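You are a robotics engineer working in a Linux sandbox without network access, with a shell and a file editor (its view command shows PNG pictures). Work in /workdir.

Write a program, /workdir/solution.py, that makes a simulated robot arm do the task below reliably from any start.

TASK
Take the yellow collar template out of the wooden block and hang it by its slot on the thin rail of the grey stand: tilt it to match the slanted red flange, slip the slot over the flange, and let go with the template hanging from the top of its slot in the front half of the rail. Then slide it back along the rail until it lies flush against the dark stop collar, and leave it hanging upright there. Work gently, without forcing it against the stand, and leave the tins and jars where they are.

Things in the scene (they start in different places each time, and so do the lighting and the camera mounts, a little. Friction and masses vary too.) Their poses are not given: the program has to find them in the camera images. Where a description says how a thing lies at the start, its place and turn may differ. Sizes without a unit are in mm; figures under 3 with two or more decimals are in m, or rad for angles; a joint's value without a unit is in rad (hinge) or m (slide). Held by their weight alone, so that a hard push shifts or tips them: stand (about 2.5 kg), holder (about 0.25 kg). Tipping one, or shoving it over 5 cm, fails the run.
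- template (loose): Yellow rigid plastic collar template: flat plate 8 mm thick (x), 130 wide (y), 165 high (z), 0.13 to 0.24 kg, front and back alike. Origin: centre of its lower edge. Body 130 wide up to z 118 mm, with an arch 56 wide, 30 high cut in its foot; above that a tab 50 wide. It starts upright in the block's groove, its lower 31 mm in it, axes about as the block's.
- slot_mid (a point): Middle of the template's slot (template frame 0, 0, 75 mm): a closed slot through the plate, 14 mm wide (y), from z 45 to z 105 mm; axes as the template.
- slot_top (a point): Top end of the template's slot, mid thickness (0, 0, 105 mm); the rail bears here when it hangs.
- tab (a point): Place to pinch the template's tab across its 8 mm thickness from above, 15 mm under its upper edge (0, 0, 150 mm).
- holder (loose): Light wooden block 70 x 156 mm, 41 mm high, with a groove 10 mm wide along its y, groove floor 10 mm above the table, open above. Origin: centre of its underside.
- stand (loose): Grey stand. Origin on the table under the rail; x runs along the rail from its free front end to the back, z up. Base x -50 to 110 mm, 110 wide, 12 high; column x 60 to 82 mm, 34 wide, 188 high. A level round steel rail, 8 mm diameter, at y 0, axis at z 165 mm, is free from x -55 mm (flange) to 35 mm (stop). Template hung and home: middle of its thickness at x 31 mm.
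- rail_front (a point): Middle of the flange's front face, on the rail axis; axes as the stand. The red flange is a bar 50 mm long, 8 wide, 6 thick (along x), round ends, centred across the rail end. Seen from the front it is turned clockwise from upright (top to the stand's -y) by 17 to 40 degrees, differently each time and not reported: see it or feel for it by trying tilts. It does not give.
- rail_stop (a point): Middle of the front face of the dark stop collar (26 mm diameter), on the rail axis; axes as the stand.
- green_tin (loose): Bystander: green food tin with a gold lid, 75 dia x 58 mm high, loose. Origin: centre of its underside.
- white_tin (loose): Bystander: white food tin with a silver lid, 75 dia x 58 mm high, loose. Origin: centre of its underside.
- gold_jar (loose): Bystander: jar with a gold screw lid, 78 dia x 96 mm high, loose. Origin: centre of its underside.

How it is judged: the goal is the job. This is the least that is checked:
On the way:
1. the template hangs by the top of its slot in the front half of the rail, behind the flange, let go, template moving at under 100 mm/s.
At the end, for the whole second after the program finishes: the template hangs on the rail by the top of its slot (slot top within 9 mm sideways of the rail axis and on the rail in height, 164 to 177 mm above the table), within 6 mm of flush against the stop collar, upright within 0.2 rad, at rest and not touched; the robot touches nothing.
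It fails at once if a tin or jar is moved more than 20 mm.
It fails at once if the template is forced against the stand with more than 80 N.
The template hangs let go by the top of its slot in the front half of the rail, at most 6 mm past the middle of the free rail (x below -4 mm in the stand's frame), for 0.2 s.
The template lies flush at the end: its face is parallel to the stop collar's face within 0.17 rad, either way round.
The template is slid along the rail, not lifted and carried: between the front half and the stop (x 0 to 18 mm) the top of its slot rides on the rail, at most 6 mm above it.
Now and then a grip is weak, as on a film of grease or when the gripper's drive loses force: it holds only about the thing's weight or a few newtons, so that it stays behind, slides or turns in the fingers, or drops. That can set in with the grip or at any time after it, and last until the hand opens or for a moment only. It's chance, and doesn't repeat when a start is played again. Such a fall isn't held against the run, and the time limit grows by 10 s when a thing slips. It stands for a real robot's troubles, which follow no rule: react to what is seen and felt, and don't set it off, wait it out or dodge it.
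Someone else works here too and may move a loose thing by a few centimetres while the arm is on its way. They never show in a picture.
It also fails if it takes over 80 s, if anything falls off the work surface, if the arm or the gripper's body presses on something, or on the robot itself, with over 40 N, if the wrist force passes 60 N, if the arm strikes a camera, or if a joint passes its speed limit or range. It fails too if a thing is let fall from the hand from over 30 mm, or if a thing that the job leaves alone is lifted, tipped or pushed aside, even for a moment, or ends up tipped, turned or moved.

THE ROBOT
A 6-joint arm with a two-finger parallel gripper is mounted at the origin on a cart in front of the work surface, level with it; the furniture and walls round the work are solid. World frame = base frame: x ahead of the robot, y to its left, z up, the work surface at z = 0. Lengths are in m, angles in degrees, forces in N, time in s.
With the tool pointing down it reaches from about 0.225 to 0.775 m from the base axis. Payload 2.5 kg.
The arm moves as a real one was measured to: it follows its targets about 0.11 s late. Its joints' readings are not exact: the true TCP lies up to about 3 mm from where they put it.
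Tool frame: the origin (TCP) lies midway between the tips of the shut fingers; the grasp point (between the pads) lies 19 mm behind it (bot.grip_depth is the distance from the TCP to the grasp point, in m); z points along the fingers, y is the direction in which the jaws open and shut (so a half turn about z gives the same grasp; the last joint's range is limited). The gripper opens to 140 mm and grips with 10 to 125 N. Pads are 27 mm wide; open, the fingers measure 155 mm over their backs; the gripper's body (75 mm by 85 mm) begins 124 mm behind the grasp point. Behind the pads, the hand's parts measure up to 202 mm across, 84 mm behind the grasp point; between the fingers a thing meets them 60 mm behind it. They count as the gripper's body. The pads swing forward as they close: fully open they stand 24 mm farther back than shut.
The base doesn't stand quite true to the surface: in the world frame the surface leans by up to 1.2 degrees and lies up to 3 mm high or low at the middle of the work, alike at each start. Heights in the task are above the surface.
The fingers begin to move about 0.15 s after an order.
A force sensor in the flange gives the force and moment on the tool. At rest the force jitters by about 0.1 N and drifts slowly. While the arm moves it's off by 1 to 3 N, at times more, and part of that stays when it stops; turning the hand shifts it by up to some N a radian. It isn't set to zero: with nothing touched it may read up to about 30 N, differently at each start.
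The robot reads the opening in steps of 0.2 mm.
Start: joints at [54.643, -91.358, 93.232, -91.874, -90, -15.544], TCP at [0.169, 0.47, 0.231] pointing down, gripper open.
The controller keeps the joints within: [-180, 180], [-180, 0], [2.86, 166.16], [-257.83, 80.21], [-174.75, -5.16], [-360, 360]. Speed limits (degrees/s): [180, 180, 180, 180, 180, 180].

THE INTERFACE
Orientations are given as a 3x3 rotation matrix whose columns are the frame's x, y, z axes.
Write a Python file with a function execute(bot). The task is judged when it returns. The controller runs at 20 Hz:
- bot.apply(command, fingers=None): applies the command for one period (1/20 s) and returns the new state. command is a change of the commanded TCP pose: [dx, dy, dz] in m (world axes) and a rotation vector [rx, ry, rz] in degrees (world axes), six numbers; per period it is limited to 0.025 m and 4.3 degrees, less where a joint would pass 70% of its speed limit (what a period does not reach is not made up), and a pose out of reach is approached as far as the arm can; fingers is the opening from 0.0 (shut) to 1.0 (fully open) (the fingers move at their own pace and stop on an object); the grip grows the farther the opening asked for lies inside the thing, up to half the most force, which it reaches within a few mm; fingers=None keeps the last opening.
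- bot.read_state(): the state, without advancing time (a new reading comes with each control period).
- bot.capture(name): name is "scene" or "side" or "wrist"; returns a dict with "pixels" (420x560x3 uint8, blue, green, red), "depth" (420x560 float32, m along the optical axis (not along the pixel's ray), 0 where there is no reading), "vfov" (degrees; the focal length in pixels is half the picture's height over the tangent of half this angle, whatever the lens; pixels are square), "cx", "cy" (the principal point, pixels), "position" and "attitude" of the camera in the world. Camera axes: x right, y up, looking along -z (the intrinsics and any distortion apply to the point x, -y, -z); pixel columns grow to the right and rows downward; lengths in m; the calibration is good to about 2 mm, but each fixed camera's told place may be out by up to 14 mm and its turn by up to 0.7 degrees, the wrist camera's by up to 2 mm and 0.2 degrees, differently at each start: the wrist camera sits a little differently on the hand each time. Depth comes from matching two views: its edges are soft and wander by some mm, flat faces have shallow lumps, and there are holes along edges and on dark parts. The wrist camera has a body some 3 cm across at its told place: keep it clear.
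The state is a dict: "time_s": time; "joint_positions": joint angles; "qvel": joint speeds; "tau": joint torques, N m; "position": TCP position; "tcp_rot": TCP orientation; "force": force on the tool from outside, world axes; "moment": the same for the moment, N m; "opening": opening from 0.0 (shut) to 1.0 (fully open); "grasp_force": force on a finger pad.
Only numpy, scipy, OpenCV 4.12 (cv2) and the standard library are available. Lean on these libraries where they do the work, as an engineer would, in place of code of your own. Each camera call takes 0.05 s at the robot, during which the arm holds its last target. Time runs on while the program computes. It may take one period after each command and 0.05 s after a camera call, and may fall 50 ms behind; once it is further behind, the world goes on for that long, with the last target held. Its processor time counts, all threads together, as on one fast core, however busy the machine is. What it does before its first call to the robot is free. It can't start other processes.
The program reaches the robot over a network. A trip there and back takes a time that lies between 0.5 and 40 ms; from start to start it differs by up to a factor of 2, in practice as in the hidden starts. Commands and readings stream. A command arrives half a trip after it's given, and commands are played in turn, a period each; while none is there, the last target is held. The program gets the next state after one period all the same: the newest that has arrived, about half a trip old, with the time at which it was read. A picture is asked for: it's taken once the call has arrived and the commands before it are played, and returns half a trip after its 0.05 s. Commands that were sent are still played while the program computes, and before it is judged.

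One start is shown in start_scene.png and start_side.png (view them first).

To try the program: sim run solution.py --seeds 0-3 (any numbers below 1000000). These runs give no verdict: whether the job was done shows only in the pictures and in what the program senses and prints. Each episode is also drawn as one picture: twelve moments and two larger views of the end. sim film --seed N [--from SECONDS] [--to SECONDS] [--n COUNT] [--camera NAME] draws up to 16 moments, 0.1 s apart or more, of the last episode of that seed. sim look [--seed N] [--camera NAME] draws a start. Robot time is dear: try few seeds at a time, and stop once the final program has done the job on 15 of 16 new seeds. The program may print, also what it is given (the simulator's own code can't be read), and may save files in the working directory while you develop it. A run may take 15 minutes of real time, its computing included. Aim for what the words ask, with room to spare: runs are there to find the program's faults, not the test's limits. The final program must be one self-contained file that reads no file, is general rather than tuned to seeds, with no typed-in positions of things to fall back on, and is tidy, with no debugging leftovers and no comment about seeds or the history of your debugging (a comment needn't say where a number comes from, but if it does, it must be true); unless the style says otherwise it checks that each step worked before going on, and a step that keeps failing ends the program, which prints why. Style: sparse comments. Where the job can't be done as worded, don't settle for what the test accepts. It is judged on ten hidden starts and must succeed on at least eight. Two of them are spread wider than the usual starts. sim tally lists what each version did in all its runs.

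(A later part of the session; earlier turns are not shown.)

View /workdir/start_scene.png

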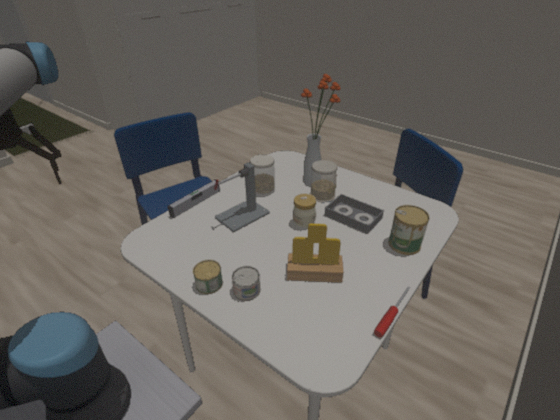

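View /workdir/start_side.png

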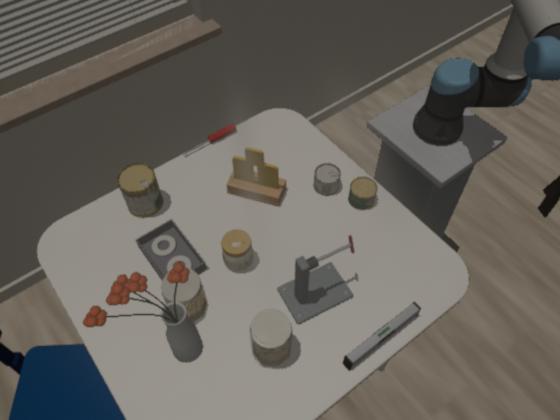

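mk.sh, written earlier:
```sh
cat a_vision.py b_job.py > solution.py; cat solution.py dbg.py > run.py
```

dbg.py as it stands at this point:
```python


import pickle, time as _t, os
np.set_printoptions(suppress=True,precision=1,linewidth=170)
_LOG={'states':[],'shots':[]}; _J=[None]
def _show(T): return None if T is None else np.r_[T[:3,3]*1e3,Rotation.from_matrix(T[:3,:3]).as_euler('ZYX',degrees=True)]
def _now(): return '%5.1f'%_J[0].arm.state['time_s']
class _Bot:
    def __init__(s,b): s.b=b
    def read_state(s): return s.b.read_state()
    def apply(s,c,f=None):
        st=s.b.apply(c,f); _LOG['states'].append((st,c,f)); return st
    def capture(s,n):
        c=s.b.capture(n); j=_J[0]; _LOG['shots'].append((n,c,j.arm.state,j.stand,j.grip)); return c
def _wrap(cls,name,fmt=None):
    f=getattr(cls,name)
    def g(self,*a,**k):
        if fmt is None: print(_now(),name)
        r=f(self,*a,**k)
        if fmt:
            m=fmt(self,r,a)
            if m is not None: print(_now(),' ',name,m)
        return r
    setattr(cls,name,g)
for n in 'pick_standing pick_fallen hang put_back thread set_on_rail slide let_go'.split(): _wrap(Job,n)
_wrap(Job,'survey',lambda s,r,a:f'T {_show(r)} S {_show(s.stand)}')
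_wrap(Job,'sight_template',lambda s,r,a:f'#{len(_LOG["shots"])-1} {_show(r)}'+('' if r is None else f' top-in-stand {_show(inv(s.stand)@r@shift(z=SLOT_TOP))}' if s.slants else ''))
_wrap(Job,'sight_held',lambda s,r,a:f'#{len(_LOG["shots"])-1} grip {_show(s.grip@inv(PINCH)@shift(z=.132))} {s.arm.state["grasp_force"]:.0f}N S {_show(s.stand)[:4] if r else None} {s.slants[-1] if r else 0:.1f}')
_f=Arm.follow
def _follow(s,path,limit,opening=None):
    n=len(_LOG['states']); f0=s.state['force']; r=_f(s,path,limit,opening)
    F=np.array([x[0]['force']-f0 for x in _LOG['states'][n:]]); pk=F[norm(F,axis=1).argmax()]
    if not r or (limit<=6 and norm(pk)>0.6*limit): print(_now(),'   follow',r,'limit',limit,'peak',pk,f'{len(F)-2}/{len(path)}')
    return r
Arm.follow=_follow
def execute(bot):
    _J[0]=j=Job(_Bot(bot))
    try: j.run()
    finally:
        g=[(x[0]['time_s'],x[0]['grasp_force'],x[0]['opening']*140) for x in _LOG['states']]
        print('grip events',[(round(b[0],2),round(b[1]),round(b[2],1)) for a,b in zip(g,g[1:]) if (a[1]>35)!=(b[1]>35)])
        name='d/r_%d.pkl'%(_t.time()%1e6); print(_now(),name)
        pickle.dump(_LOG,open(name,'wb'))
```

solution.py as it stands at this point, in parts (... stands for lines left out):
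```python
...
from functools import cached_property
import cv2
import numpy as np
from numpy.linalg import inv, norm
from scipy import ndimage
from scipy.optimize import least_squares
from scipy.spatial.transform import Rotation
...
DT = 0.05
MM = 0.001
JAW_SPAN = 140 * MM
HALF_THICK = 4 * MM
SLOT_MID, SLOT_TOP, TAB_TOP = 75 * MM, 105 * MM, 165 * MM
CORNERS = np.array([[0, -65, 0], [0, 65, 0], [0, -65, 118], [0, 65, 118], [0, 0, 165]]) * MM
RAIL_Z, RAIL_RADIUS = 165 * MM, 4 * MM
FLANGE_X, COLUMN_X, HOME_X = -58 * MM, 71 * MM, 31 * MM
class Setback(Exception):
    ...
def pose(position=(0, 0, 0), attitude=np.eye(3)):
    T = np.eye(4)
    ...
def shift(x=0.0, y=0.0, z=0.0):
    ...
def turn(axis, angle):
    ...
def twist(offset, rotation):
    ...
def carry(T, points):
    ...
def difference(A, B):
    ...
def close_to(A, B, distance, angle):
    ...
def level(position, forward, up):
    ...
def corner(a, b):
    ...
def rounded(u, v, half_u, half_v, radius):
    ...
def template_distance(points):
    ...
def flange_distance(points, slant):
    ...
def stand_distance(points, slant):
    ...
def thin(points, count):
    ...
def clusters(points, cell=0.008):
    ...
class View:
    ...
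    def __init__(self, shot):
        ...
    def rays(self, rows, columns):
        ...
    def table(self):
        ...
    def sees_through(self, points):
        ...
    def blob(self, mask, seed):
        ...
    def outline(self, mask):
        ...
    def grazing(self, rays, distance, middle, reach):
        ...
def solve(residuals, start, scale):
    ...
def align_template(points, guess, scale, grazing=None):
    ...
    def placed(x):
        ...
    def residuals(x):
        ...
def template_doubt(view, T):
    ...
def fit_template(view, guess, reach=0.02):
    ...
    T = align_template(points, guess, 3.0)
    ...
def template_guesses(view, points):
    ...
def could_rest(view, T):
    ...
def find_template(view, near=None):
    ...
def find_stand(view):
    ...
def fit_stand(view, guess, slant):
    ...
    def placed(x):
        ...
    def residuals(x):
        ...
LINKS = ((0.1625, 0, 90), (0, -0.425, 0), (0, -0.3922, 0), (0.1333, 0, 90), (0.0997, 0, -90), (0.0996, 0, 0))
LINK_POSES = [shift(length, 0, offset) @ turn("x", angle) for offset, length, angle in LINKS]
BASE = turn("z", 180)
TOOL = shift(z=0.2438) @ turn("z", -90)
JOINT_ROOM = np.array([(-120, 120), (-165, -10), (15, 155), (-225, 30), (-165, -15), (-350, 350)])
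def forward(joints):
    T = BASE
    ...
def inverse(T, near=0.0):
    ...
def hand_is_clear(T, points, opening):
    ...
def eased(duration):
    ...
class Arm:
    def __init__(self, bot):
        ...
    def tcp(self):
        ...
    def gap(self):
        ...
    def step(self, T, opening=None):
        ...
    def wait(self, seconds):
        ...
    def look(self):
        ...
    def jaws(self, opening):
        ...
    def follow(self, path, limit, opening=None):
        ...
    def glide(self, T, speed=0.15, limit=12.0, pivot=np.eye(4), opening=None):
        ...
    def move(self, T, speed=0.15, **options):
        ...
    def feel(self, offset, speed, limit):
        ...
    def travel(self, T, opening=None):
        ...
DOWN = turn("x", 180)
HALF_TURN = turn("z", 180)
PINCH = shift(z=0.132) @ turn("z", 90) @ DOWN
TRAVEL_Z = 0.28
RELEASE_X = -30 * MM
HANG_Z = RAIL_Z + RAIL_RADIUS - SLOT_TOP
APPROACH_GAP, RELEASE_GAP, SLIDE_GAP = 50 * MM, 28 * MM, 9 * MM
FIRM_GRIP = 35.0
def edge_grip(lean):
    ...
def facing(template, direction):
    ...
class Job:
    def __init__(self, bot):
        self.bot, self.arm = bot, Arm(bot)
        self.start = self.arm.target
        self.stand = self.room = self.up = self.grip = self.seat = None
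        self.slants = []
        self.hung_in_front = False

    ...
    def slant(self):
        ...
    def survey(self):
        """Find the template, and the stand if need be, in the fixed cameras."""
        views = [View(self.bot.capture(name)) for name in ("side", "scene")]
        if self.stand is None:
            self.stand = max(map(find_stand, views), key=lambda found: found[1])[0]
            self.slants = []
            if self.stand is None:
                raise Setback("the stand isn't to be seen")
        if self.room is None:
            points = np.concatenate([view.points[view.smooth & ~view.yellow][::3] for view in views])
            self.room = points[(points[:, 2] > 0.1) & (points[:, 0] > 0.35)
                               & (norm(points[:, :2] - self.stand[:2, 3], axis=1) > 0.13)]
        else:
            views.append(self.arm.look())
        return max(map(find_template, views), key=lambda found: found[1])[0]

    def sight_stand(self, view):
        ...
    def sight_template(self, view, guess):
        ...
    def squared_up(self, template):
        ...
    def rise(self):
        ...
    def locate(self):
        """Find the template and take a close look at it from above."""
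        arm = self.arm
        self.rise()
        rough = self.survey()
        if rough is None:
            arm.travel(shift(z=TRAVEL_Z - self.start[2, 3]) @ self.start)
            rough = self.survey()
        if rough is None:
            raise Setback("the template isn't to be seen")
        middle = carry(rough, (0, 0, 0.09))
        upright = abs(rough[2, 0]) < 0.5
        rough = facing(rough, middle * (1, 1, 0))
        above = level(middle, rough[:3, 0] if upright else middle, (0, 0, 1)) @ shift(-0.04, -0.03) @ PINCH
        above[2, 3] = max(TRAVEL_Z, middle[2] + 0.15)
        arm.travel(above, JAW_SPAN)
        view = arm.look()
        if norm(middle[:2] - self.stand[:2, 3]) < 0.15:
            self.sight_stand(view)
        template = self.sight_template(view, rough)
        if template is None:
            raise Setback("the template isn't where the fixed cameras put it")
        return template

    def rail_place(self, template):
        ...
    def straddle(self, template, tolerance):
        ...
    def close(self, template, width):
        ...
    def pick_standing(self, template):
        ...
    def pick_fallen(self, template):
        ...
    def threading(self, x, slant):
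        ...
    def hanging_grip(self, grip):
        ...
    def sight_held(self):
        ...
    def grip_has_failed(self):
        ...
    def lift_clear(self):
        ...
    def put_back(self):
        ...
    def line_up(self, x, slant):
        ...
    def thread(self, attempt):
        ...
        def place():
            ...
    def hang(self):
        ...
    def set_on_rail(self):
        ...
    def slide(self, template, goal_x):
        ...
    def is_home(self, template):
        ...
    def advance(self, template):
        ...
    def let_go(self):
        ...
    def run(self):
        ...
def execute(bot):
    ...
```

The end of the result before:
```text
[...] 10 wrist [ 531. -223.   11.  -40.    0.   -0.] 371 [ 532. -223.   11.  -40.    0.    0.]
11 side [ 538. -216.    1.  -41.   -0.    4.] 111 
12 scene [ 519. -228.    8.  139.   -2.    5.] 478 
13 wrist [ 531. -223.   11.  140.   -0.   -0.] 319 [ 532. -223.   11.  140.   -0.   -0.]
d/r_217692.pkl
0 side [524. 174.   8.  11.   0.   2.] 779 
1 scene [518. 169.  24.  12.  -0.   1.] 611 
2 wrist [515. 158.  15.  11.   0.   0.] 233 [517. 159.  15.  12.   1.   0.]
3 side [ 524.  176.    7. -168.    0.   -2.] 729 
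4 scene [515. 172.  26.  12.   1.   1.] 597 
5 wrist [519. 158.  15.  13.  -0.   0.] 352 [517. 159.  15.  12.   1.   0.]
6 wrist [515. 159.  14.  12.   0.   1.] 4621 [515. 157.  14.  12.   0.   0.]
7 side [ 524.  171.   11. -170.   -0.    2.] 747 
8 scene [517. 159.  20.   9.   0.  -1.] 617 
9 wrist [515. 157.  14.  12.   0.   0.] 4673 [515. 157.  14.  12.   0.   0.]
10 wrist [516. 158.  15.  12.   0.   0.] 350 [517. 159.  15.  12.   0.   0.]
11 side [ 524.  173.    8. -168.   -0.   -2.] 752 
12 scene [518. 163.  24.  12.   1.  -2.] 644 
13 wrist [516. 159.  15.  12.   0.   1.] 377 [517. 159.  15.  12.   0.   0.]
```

```bash
cd /workdir; python3 - <<'E'
s=open('b_job.py').read()
s=s.replace('''        if rough is None:
            arm.travel(shift(z=TRAVEL_Z - self.start[2, 3]) @ self.start)
            rough = self.survey()
''','''        for bearing in (25, -25):
            if rough is None:
                arm.travel(turn("z", bearing) @ shift(0.55, 0, 0.22) @ PINCH, JAW_SPAN)
                rough = self.survey()
''').replace("        self.start = self.arm.target\n","")
s=s.replace('''        """Find the template, and the stand if need be, in the fixed cameras."""''','''        """Find the template roughly, and the stand too if its place isn't known."""''')
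open('b_job.py','w').write(s)
E
sh mk.sh; sim run run.py --seeds 3-6
```

```text
seed 3: ran (37.39 s, 0.47 s of it while the program computed)
  peaks (forces smoothed over 0.04 s; joint_speed as a share of its limit): {'wrist_N': 5.23, 'joint_speed': 0.28}; upsets: ['stand was moved 25 mm at 3.0 s']
  printed:
      1.1   survey T [ 459.3 -137.6    5.4   18.9    1.1    1.6] S [447.1 254.6   0.  -12.    0.    0. ]
      5.8   sight_template #2 [ 461.3 -144.5   12.7   18.8    0.5    0.4]
      5.8 pick_standing
      7.3   sight_template #3 [ 462.7 -144.5   12.8   19.    -0.2    0.4]
      9.2   sight_template #4 [ 462.3 -144.7   12.7   19.2    0.4    0.5]
     11.3 hang
     13.1   sight_held #5 grip [  0.1   0.2 132.4  -0.1   0.   -0. ] 61N S None 0.0
     16.2   sight_held #6 grip [  0.2   0.3 132.3  -0.1   0.   -0.1] 61N S [429.2 272.3   6.1 -13.4] 30.5
     18.2   sight_held #7 grip [  0.2   0.4 132.2  -0.1  -0.2   0.2] 61N S [429.5 272.2   6.1 -13.1] 30.4
     19.3   sight_held #8 grip [  0.2   0.3 132.2   0.   -0.1   0.3] 61N S [429.6 272.    6.  -12.9] 30.3
     19.3 thread
     22.6 set_on_rail
     22.9   sight_held #9 grip [  0.2   0.3 132.2   0.2  -0.1   0.3] 61N S [429.6 271.5   5.7 -13.2] 30.4
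     24.9   sight_held #10 grip [  0.4   0.3 132.3  -0.2  -0.5  -0.1] 61N S [429.6 272.2   6.2 -13.4] 30.5
     27.0    follow False limit 2.0 peak [-0.9 -1.4  5.7] 9/13
     28.1   sight_template #11 [401.  278.7  70.3 -13.4   0.5   0.2] top-in-stand [-29.8   0.1 168.9  -0.    0.   -0. ]
     28.1 slide
     33.3    follow False limit 3.0 peak [-3.6  1.   2.8] 30/45
     35.6   sight_template #12 [459.1 263.6  69.8 -13.    0.7  -0.4] top-in-stand [ 30.6   0.7 168.9   0.2   0.2  -0.6]
    done: the template hangs flush against the stop collar
    grip events [(9.95, 61, 5.8), (27.2, 0, 9.8)]
     36.0 d/r_217968.pkl
seed 4: ran (36.55 s, 0.62 s of it while the program computed)
  peaks (forces smoothed over 0.04 s; joint_speed as a share of its limit): {'wrist_N': 5.59, 'joint_speed': 0.23}
  printed:
      1.1   survey T [644.5 188.3  -0.3 145.8  -1.   -2.1] S [ 612.5 -141.8    0.    -8.     0.     0. ]
      4.9   sight_template #2 [647.2 192.9  12.  -33.3   0.6   0.1]
      4.9 pick_standing
      6.5   sight_template #3 [647.7 192.6  11.9 -33.2   0.5   0.2]
      8.3   sight_template #4 [648.1 192.6  11.8 -33.2   0.4   0.2]
     10.5 hang
     12.2   sight_held #5 grip [  0.3  -0.1 132.3  -0.2   0.2  -0.1] 61N S None 0.0
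     14.8   sight_held #6 grip [  0.2  -0.  132.2  -0.2  -0.1  -0.1] 61N S [ 612.6 -140.7   -0.5  -12.6] 35.4
     17.1   sight_held #7 grip [  0.3   0.1 132.1  -0.1  -0.1  -0. ] 61N S [ 614.  -139.5   -0.2  -12.5] 34.9
     18.1   sight_held #8 grip [  0.3   0.2 132.2  -0.1  -0.1  -0. ] 61N S [ 613.9 -139.6   -0.3  -12.5] 34.9
     18.1 thread
     21.5 set_on_rail
     21.8   sight_held #9 grip [  0.3   0.1 132.3  -0.1  -0.1   0. ] 61N S [ 614.1 -140.    -0.5  -12.3] 35.1
     24.0   sight_held #10 grip [  0.3  -0.1 132.2  -0.3  -0.4  -0. ] 61N S [ 613.5 -141.2   -0.6  -12.4] 35.5
     26.1    follow False limit 2.0 peak [-0.9  1.2  5.7] 9/12
     27.3   sight_template #11 [ 584.3 -133.8   63.6  -12.     0.4    0.9] top-in-stand [-30.7  -0.1 168.9   0.4  -0.1   0.7]
     27.3 slide
     32.5    follow False limit 3.0 peak [-5.2  0.1  2.1] 28/44
     34.7   sight_template #12 [ 643.2 -149.2   63.2  -12.2    0.7   -0.4] top-in-stand [ 30.6   0.4 169.2   0.4   0.2  -0.6]
    done: the template hangs flush against the stop collar
    grip events [(9.07, 61, 6.0), (26.33, 0, 10.0)]
     35.1 d/r_217968.pkl
seed 5: ran (38.78 s, 0.38 s of it while the program computed)
  peaks (forces smoothed over 0.04 s; joint_speed as a share of its limit): {'wrist_N': 5.2, 'joint_speed': 0.22}
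  printed:
      1.1   survey T [ 582.9 -247.     6.6  153.7   -0.1    0.6] S [638.  213.6   0.  -16.    0.    0. ]
      6.4   sight_template #2 [ 581.2 -248.3    9.2  -26.7    0.5   -0. ]
      6.4 pick_standing
      7.9   sight_template #3 [ 582.8 -248.5    9.2  -25.7   -0.5    0.3]
      9.7   sight_template #4 [ 581.8 -248.6    9.2  -26.6    0.4    0.1]
     11.9 hang
     13.6   sight_held #5 grip [ -0.4   0.1 132.2   0.1  -0.8  -0. ] 61N S None 0.0
     17.0   sight_held #6 grip [ -0.3   0.  132.    0.   -0.1   0. ] 61N S [637.7 212.1   2.3 -18.2] 39.3
     19.5   sight_held #7 grip [ -0.3   0.2 132.1   0.1  -0.2   0.1] 61N S [638.7 212.4   3.4 -17.8] 39.3
     20.5   sight_held #8 grip [ -0.3   0.1 132.1   0.1  -0.2   0.2] 61N S [638.5 212.3   3.2 -17.9] 38.9
     20.5 thread
     23.8 set_on_rail
     24.1   sight_held #9 grip [ -0.4   0.1 132.    0.1  -0.2   0.2] 61N S [638.2 212.2   2.9 -18. ] 39.1
     26.2    follow True limit 6.0 peak [2.9 6.2 0.1] 38/37
     26.5   sight_held #10 grip [ -0.4   0.1 132.1  -0.1  -0.8  -0. ] 61N S [637.9 212.    2.4 -18.1] 39.0
     28.5    follow False limit 2.0 peak [-0.9 -0.   4.6] 8/12
     29.7   sight_template #11 [608.8 221.   66.5 -18.5   1.    0.2] top-in-stand [-29.8  -0.1 169.   -0.4   0.6  -0. ]
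     29.7 slide
     34.6    follow False limit 3.0 peak [-4.6  0.9  2.2] 26/44
     36.9   sight_template #12 [665.3 202.1  66.  -17.    1.    0.1] top-in-stand [ 29.9   0.5 169.1   1.1   0.7  -0.2]
    done: the template hangs flush against the stop collar
    grip events [(10.46, 61, 6.0), (28.71, 0, 10.0)]
     37.3 d/r_217974.pkl
seed 6: ran (35.83 s, 0.42 s of it while the program computed)
  peaks (forces smoothed over 0.04 s; joint_speed as a share of its limit): {'wrist_N': 5.47, 'joint_speed': 0.27}
  printed:
      1.1   survey T [524.2 174.3   8.5  11.    0.1   1.9] S [ 598.6 -162.1    0.   -12.     0.     0. ]
      4.6   sight_template #2 [516.1 159.1  14.9  11.9   0.6   0.5]
      4.6 pick_standing
      6.1   sight_template #3 [517.3 158.7  15.   11.9   0.4   0.3]
      7.9   sight_template #4 [517.5 159.2  15.   12.    0.3   0.5]
     10.0 hang
     11.7   sight_held #5 grip [ -0.5  -0.1 132.2  -0.1  -0.9   0. ] 61N S None 0.0
     14.1   sight_held #6 grip [ -0.3   0.  132.2  -0.1  -0.1  -0.1] 61N S [ 597.8 -174.3    1.6   -6.5] 38.7
     16.6   sight_held #7 grip [ -0.3   0.2 132.2  -0.   -0.2   0. ] 61N S [ 598.4 -174.1    1.2   -6.2] 39.0
     17.6   sight_held #8 grip [ -0.3   0.1 132.2  -0.   -0.2   0.1] 61N S [ 598.6 -174.2    1.1   -6.2] 39.2
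     17.6 thread
     20.9 set_on_rail
     21.2   sight_held #9 grip [ -0.3   0.1 132.3  -0.   -0.2   0.2] 61N S [ 598.6 -174.6    1.    -6.2] 39.5
     23.3    follow True limit 6.0 peak [ 0.2  0.1 -4.7] 38/37
     23.6   sight_held #10 grip [ -0.4  -0.1 132.2  -0.1  -0.8   0. ] 61N S [ 598.3 -174.5    1.8   -6.3] 39.5
     25.6    follow False limit 2.0 peak [-0.1  0.6  5. ] 9/13
     26.7   sight_template #11 [ 568.4 -170.5   66.1   -6.4    1.     0.8] top-in-stand [-29.8   0.  169.   -0.    0.5   0.5]
     26.7 slide
     31.7    follow False limit 3.0 peak [-4.2  0.1  1.6] 27/44
     34.0   sight_template #12 [ 628.3 -178.7   65.6   -5.6    0.7    0.1] top-in-stand [ 30.3   0.3 169.    0.9   0.3  -0.1]
    done: the template hangs flush against the stop collar
    grip events [(8.64, 61, 5.8), (25.76, 4, 8.1)]
     34.4 d/r_217970.pkl
seed 3 drawn, picture: /workdir/pics/film_16_3.png
seed 4 drawn, picture: /workdir/pics/film_16_4.png
seed 5 drawn, picture: /workdir/pics/film_16_5.png
seed 6 drawn, picture: /workdir/pics/film_16_6.png
4 run
```

```bash
cd /workdir; sed -i "s/name='d\/r_%d.pkl'%(_t.time()%1e6)/name='d\/r_%d.pkl'%(_t.time()*100%1e8)/" dbg.py; cat > fault.py <<'E'

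_F={'t':None,'over':False}
_ap=_Bot.apply
def _apply(s,c,f=None):
    t=_J[0].arm.state['time_s']
    if _F['t'] is not None and not _F['over'] and t>=_F['t']:
        if f is not None and f>0.08: _F['over']=True
        elif KIND=='drop': f=0.1 if t<_F['t']+0.35 else 0.0
        elif KIND=='weak': f=GAP/140
        elif KIND=='moment': f=GAP/140 if t<_F['t']+0.25 else 0.0
    return _ap(s,c,f)
_Bot.apply=_apply
_g=getattr(Job,WHERE)
def _h(s,*a):
    if _F['t'] is None: _F['t']=s.arm.state['time_s']+DELAY; print('FAULT at',_F['t'])
    return _g(s,*a)
setattr(Job,WHERE,_h)
E
cat > mkf.sh <<'E'
sh mk.sh; (cat run.py; echo "KIND,WHERE,DELAY,GAP='$1','$2',$3,${4:-0}"; cat fault.py) > runf.py
E
sh mkf.sh drop hang 2.6; sim run runf.py --seeds 4-5;  sh mkf.sh weak line_up 0.2 7.75; sim run runf.py --seeds 6
```

```text
seed 4: ran (26.18 s, 1.05 s of it while the program computed)
  peaks (forces smoothed over 0.04 s; joint_speed as a share of its limit): {'wrist_N': 2.62, 'joint_speed': 0.23}
  printed:
      1.1   survey T [644.5 188.3  -0.3 145.8  -1.   -2.1] S [ 612.5 -141.8    0.    -8.     0.     0. ]
      4.9   sight_template #2 [647.2 192.9  12.  -33.3   0.6   0.1]
      4.9 pick_standing
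      6.5   sight_template #3 [647.7 192.6  11.9 -33.2   0.5   0.2]
      8.3   sight_template #4 [648.1 192.6  11.8 -33.2   0.4   0.2]
    FAULT at 13.066699999999999
     10.5 hang
     12.2   sight_held #5 grip [  0.3  -0.1 132.3  -0.2   0.2  -0.1] 61N S None 0.0
    13.7 s: the template slipped out of the fingers
     13.7 let_go
     15.0   survey T [599.   19.4   5.8 -36.7 -89.7  14.2] S [ 612.5 -141.8    0.    -8.     0.     0. ]
     16.7   sight_template #9 [602.   19.7   4.9 -41.9 -89.3  18.9]
     16.7 pick_fallen
    17.1 s: the template lies where the hand can't take it
     17.1 let_go
     18.3   survey T [602.5  16.4   5.8 138.   89.5 -18.1] S [ 612.5 -141.8    0.    -8.     0.     0. ]
     19.3   sight_template #14 [602.1  19.6   5.2 -41.3 -89.5  18.3]
     19.3 pick_fallen
    19.6 s: the template lies where the hand can't take it
     19.6 let_go
     20.9   survey T [602.3  19.2   5.6 -10.2 -89.4 -13.2] S [ 612.5 -141.8    0.    -8.     0.     0. ]
     21.8   sight_template #19 [602.1  19.6   5.  -31.1 -89.4   8.1]
     21.8 pick_fallen
    22.2 s: the template lies where the hand can't take it
     22.2 let_go
     23.4   survey T [601.3  19.3   5.6 152.6  89.4  -3.5] S [ 612.5 -141.8    0.    -8.     0.     0. ]
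     24.4   sight_template #24 [602.2  19.7   5.  -40.  -89.4  17. ]
     24.4 pick_fallen
    24.7 s: the template lies where the hand can't take it
    gave up: the template lies where the hand can't take it
    grip events [(9.07, 61, 6.0), (13.29, 0, 10.0)]
     24.7 d/r_21813081.pkl
seed 5: ran (67.08 s, 0.99 s of it while the program computed)
  peaks (forces smoothed over 0.04 s; joint_speed as a share of its limit): {'wrist_N': 12.74, 'joint_speed': 0.27}
  printed:
      1.1   survey T [ 582.9 -247.     6.6  153.7   -0.1    0.6] S [638.  213.6   0.  -16.    0.    0. ]
      6.5   sight_template #2 [ 581.5 -247.8    9.2  -26.7    0.5    0.3]
      6.5 pick_standing
      8.0   sight_template #3 [ 583.6 -249.4    9.3  -27.1   -0.3    0.2]
      9.8   sight_template #4 [ 581.4 -248.4    9.2  -26.8    0.6    0.1]
    the grip is weak: opening and closing again
    FAULT at 15.658299999999999
     13.1 hang
     14.8   sight_held #5 grip [ -0.3  -0.3 132.3   0.   -0.7   0. ] 62N S None 0.0
    16.3 s: the template slipped out of the fingers
     16.3 let_go
     17.6   survey T [ 437.4 -148.8    3.5 -131.5   89.6  -44. ] S [638.  213.6   0.  -16.    0.    0. ]
     20.4   sight_template #9 [ 433.6 -150.1    4.7  -29.5  -89.5  123.2]
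     20.4 pick_fallen
     27.3    follow False limit 4.0 peak [-1.9 -6.3 12.1] 16/20
     30.3 hang
     32.0   sight_held #12 grip [ -4.4  -0.1 139.3  90.1  -0.  -48. ] 62N S None 0.0
     36.0   sight_held #13 grip [ -4.   -0.1 139.3  90.    0.  -49.9] 62N S [637.  209.3   2.2 -18.7] 39.0
     38.3   sight_held #14 grip [ -4.    0.  139.3  90.   -0.  -50. ] 62N S None 0.0
     39.3   sight_held #15 grip [ -4.    0.  139.3  90.1  -0.  -49.9] 62N S None 0.0
     39.3 thread
     42.6 set_on_rail
     42.9   sight_held #16 grip [ -4.    0.1 139.3  90.   -0.  -49.9] 62N S [638.3 210.7   1.8 -18.2] 39.3
     45.4   sight_held #17 grip [ -4.   -0.1 139.3  90.1   0.  -50. ] 62N S [637.3 210.3   2.3 -18.1] 39.5
     47.6    follow False limit 2.0 peak [-0.4  1.   3.5] 10/12
     48.7   sight_template #18 [608.7 220.2  66.3 -18.    0.5   0.4] top-in-stand [-30.7  -0.2 168.8   0.1   0.    0.4]
     50.6   survey T [608.3 220.9  66.8 162.   -0.5  -1.9] S [637.3 210.3   2.3 -18.1   0.5   0. ]
     54.5   sight_template #22 [609.1 222.2  66.6 -17.9   0.4   0.9] top-in-stand [-31.    0.  169.2  -0.1   0.    0.6]
     54.5 slide
     55.9   sight_template #23 [609.1 221.9  66.5 -17.9   0.4   0.8] top-in-stand [-31.   -0.1 169.2  -0.1   0.    0.5]
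     57.6   sight_template #24 [608.  222.2  66.6 -17.2   0.8   0.8] top-in-stand [-31.3  -0.1 169.2   0.5   0.4   0.5]
     62.9    follow False limit 3.0 peak [-3.7  0.9  1.8] 25/44
     65.2   sight_template #25 [664.8 201.4  66.  -18.2   1.8  -0.6] top-in-stand [ 31.    0.7 169.1  -0.1   1.4  -0.9]
    done: the template hangs flush against the stop collar
    grip events [(10.56, 61, 6.0), (10.76, 33, 7.0), (11.61, 62, 6.0), (15.88, 0, 10.0), (28.13, 62, 45.5), (47.77, 6, 49.6)]
     65.6 d/r_21824167.pkl
seed 4 drawn, picture: /workdir/pics/film_18_4.png
seed 5 drawn, picture: /workdir/pics/film_18_5.png
2 run
seed 6: ran (42.21 s, 0.79 s of it while the program computed)
  peaks (forces smoothed over 0.04 s; joint_speed as a share of its limit): {'wrist_N': 18.76, 'joint_speed': 0.27}
  printed:
      1.1   survey T [524.2 174.3   8.5  11.    0.1   1.9] S [ 598.6 -162.1    0.   -12.     0.     0. ]
      4.6   sight_template #2 [516.1 158.9  14.9  11.9   0.6   0.5]
      4.6 pick_standing
      6.0   sight_template #3 [517.3 158.8  15.   11.9   0.4   0.4]
      7.8   sight_template #4 [517.5 159.   15.   12.    0.4   0.4]
     10.0 hang
     11.7   sight_held #5 grip [ -0.4  -0.1 132.2  -0.3  -0.6  -0. ] 61N S None 0.0
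     14.1   sight_held #6 grip [ -0.3  -0.3 132.2  -0.1  -0.1   0.1] 61N S [ 597.9 -174.3    1.7   -6.6] 39.5
    FAULT at 14.283299999999999
     16.6   sight_held #7 grip [ -0.3  -0.1 131.9  -0.1  -0.2   0.1] 6N S [ 598.5 -174.1    1.1   -6.2] 39.3
     16.6 put_back
    the grip isn't holding: back to the block for a fresh one
     20.6   sight_held #8 grip [ -0.4  -0.2 131.9  -0.1  -0.4  -0.2] 6N S None 0.0
     22.7   sight_held #9 grip [ -0.1  -0.2 131.9  -0.2   0.7   0. ] 6N S None 0.0
     23.9    follow False limit 5.0 peak [-0.2  0.4 21.8] 10/36
     24.6   sight_template #10 [516.1 158.9  45.9  12.    2.5   0.6] top-in-stand [-114.1  323.2  147.8   18.2    2.3    0.2]
     24.6 pick_standing
     25.9   sight_template #11 [ 544.9  164.8   51.9   11.3  -74.5 -179.3] top-in-stand [  6.  362.8  21.2  18.6 -74.6 179.5]
     27.2   sight_template #12 [ 545.   164.7   51.8   11.3  -74.5 -179.4] top-in-stand [  6.  362.7  21.   18.7 -74.6 179.5]
     28.4   sight_template #13 [ 544.5  164.3   51.6   10.5  -74.5 -178.5] top-in-stand [   5.6  362.4   20.9   17.8  -74.7 -179.7]
     29.8   sight_template #14 [ 544.5  164.4   51.7   10.   -74.3 -178.1] top-in-stand [   5.5  362.3   20.6   17.3  -74.5 -179.2]
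    29.8 s: couldn't bring the fingers round the tab
     29.8 let_go
     31.1   survey T [ 545.2  164.1   52.2 -170.    74.2  178.6] S [ 598.5 -174.1    1.1   -6.2    0.3    0.2]
     32.9   sight_template #18 [ 544.9  163.8   51.7   11.   -74.4 -179. ] top-in-stand [  6.1 361.9  20.9  18.4 -74.6 179.8]
     32.9 pick_fallen
    33.2 s: the template lies where the hand can't take it
     33.2 let_go
     34.5   survey T [ 544.   165.8   52.2 -169.1   74.6  179.8] S [ 598.5 -174.1    1.1   -6.2    0.3    0.2]
     35.4   sight_template #23 [ 544.5  163.7   51.7   10.3  -74.6 -178.3] top-in-stand [   5.7  361.9   21.1   17.7  -74.7 -179.4]
     35.4 pick_fallen
    35.7 s: the template lies where the hand can't take it
     35.7 let_go
     37.0   survey T [ 545.8  162.3   52.    10.1  -74.5 -178.5] S [ 598.5 -174.1    1.1   -6.2    0.3    0.2]
     37.9   sight_template #28 [ 544.8  163.9   51.9   10.7  -74.3 -178.8] top-in-stand [   5.9  361.9   21.    18.   -74.5 -179.9]
     37.9 pick_fallen
    38.3 s: the template lies where the hand can't take it
     38.3 let_go
     39.6   survey T [ 544.7  163.2   52.4 -168.9   74.4  178.9] S [ 598.5 -174.1    1.1   -6.2    0.3    0.2]
     40.4   sight_template #33 [ 544.7  163.9   51.8   10.6  -74.4 -178.6] top-in-stand [   5.8  362.    21.    17.9  -74.6 -179.8]
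     40.4 pick_fallen
    40.8 s: the template lies where the hand can't take it
    gave up: the template lies where the hand can't take it
    grip events [(8.6, 61, 5.8), (14.49, 23, 7.3)]
     40.8 d/r_21837590.pkl
seed 6 drawn, picture: /workdir/pics/film_19_6.png
1 run
```

View /workdir/pics/film_18_4.png

View /workdir/pics/film_18_5.png

```bash
cd /workdir; python3 - <<'E'
import pickle,cv2,numpy as np
L=pickle.load(open('d/r_21837590.pkl','rb'))
cv2.imwrite('m.png',np.vstack([np.hstack([cv2.resize(L['shots'][i][1]['pixels'][100:310,140:420],None,fx=2,fy=2) for i in r]) for r in((4,8,9),(10,11,18))]))
E
```

View /workdir/m.png

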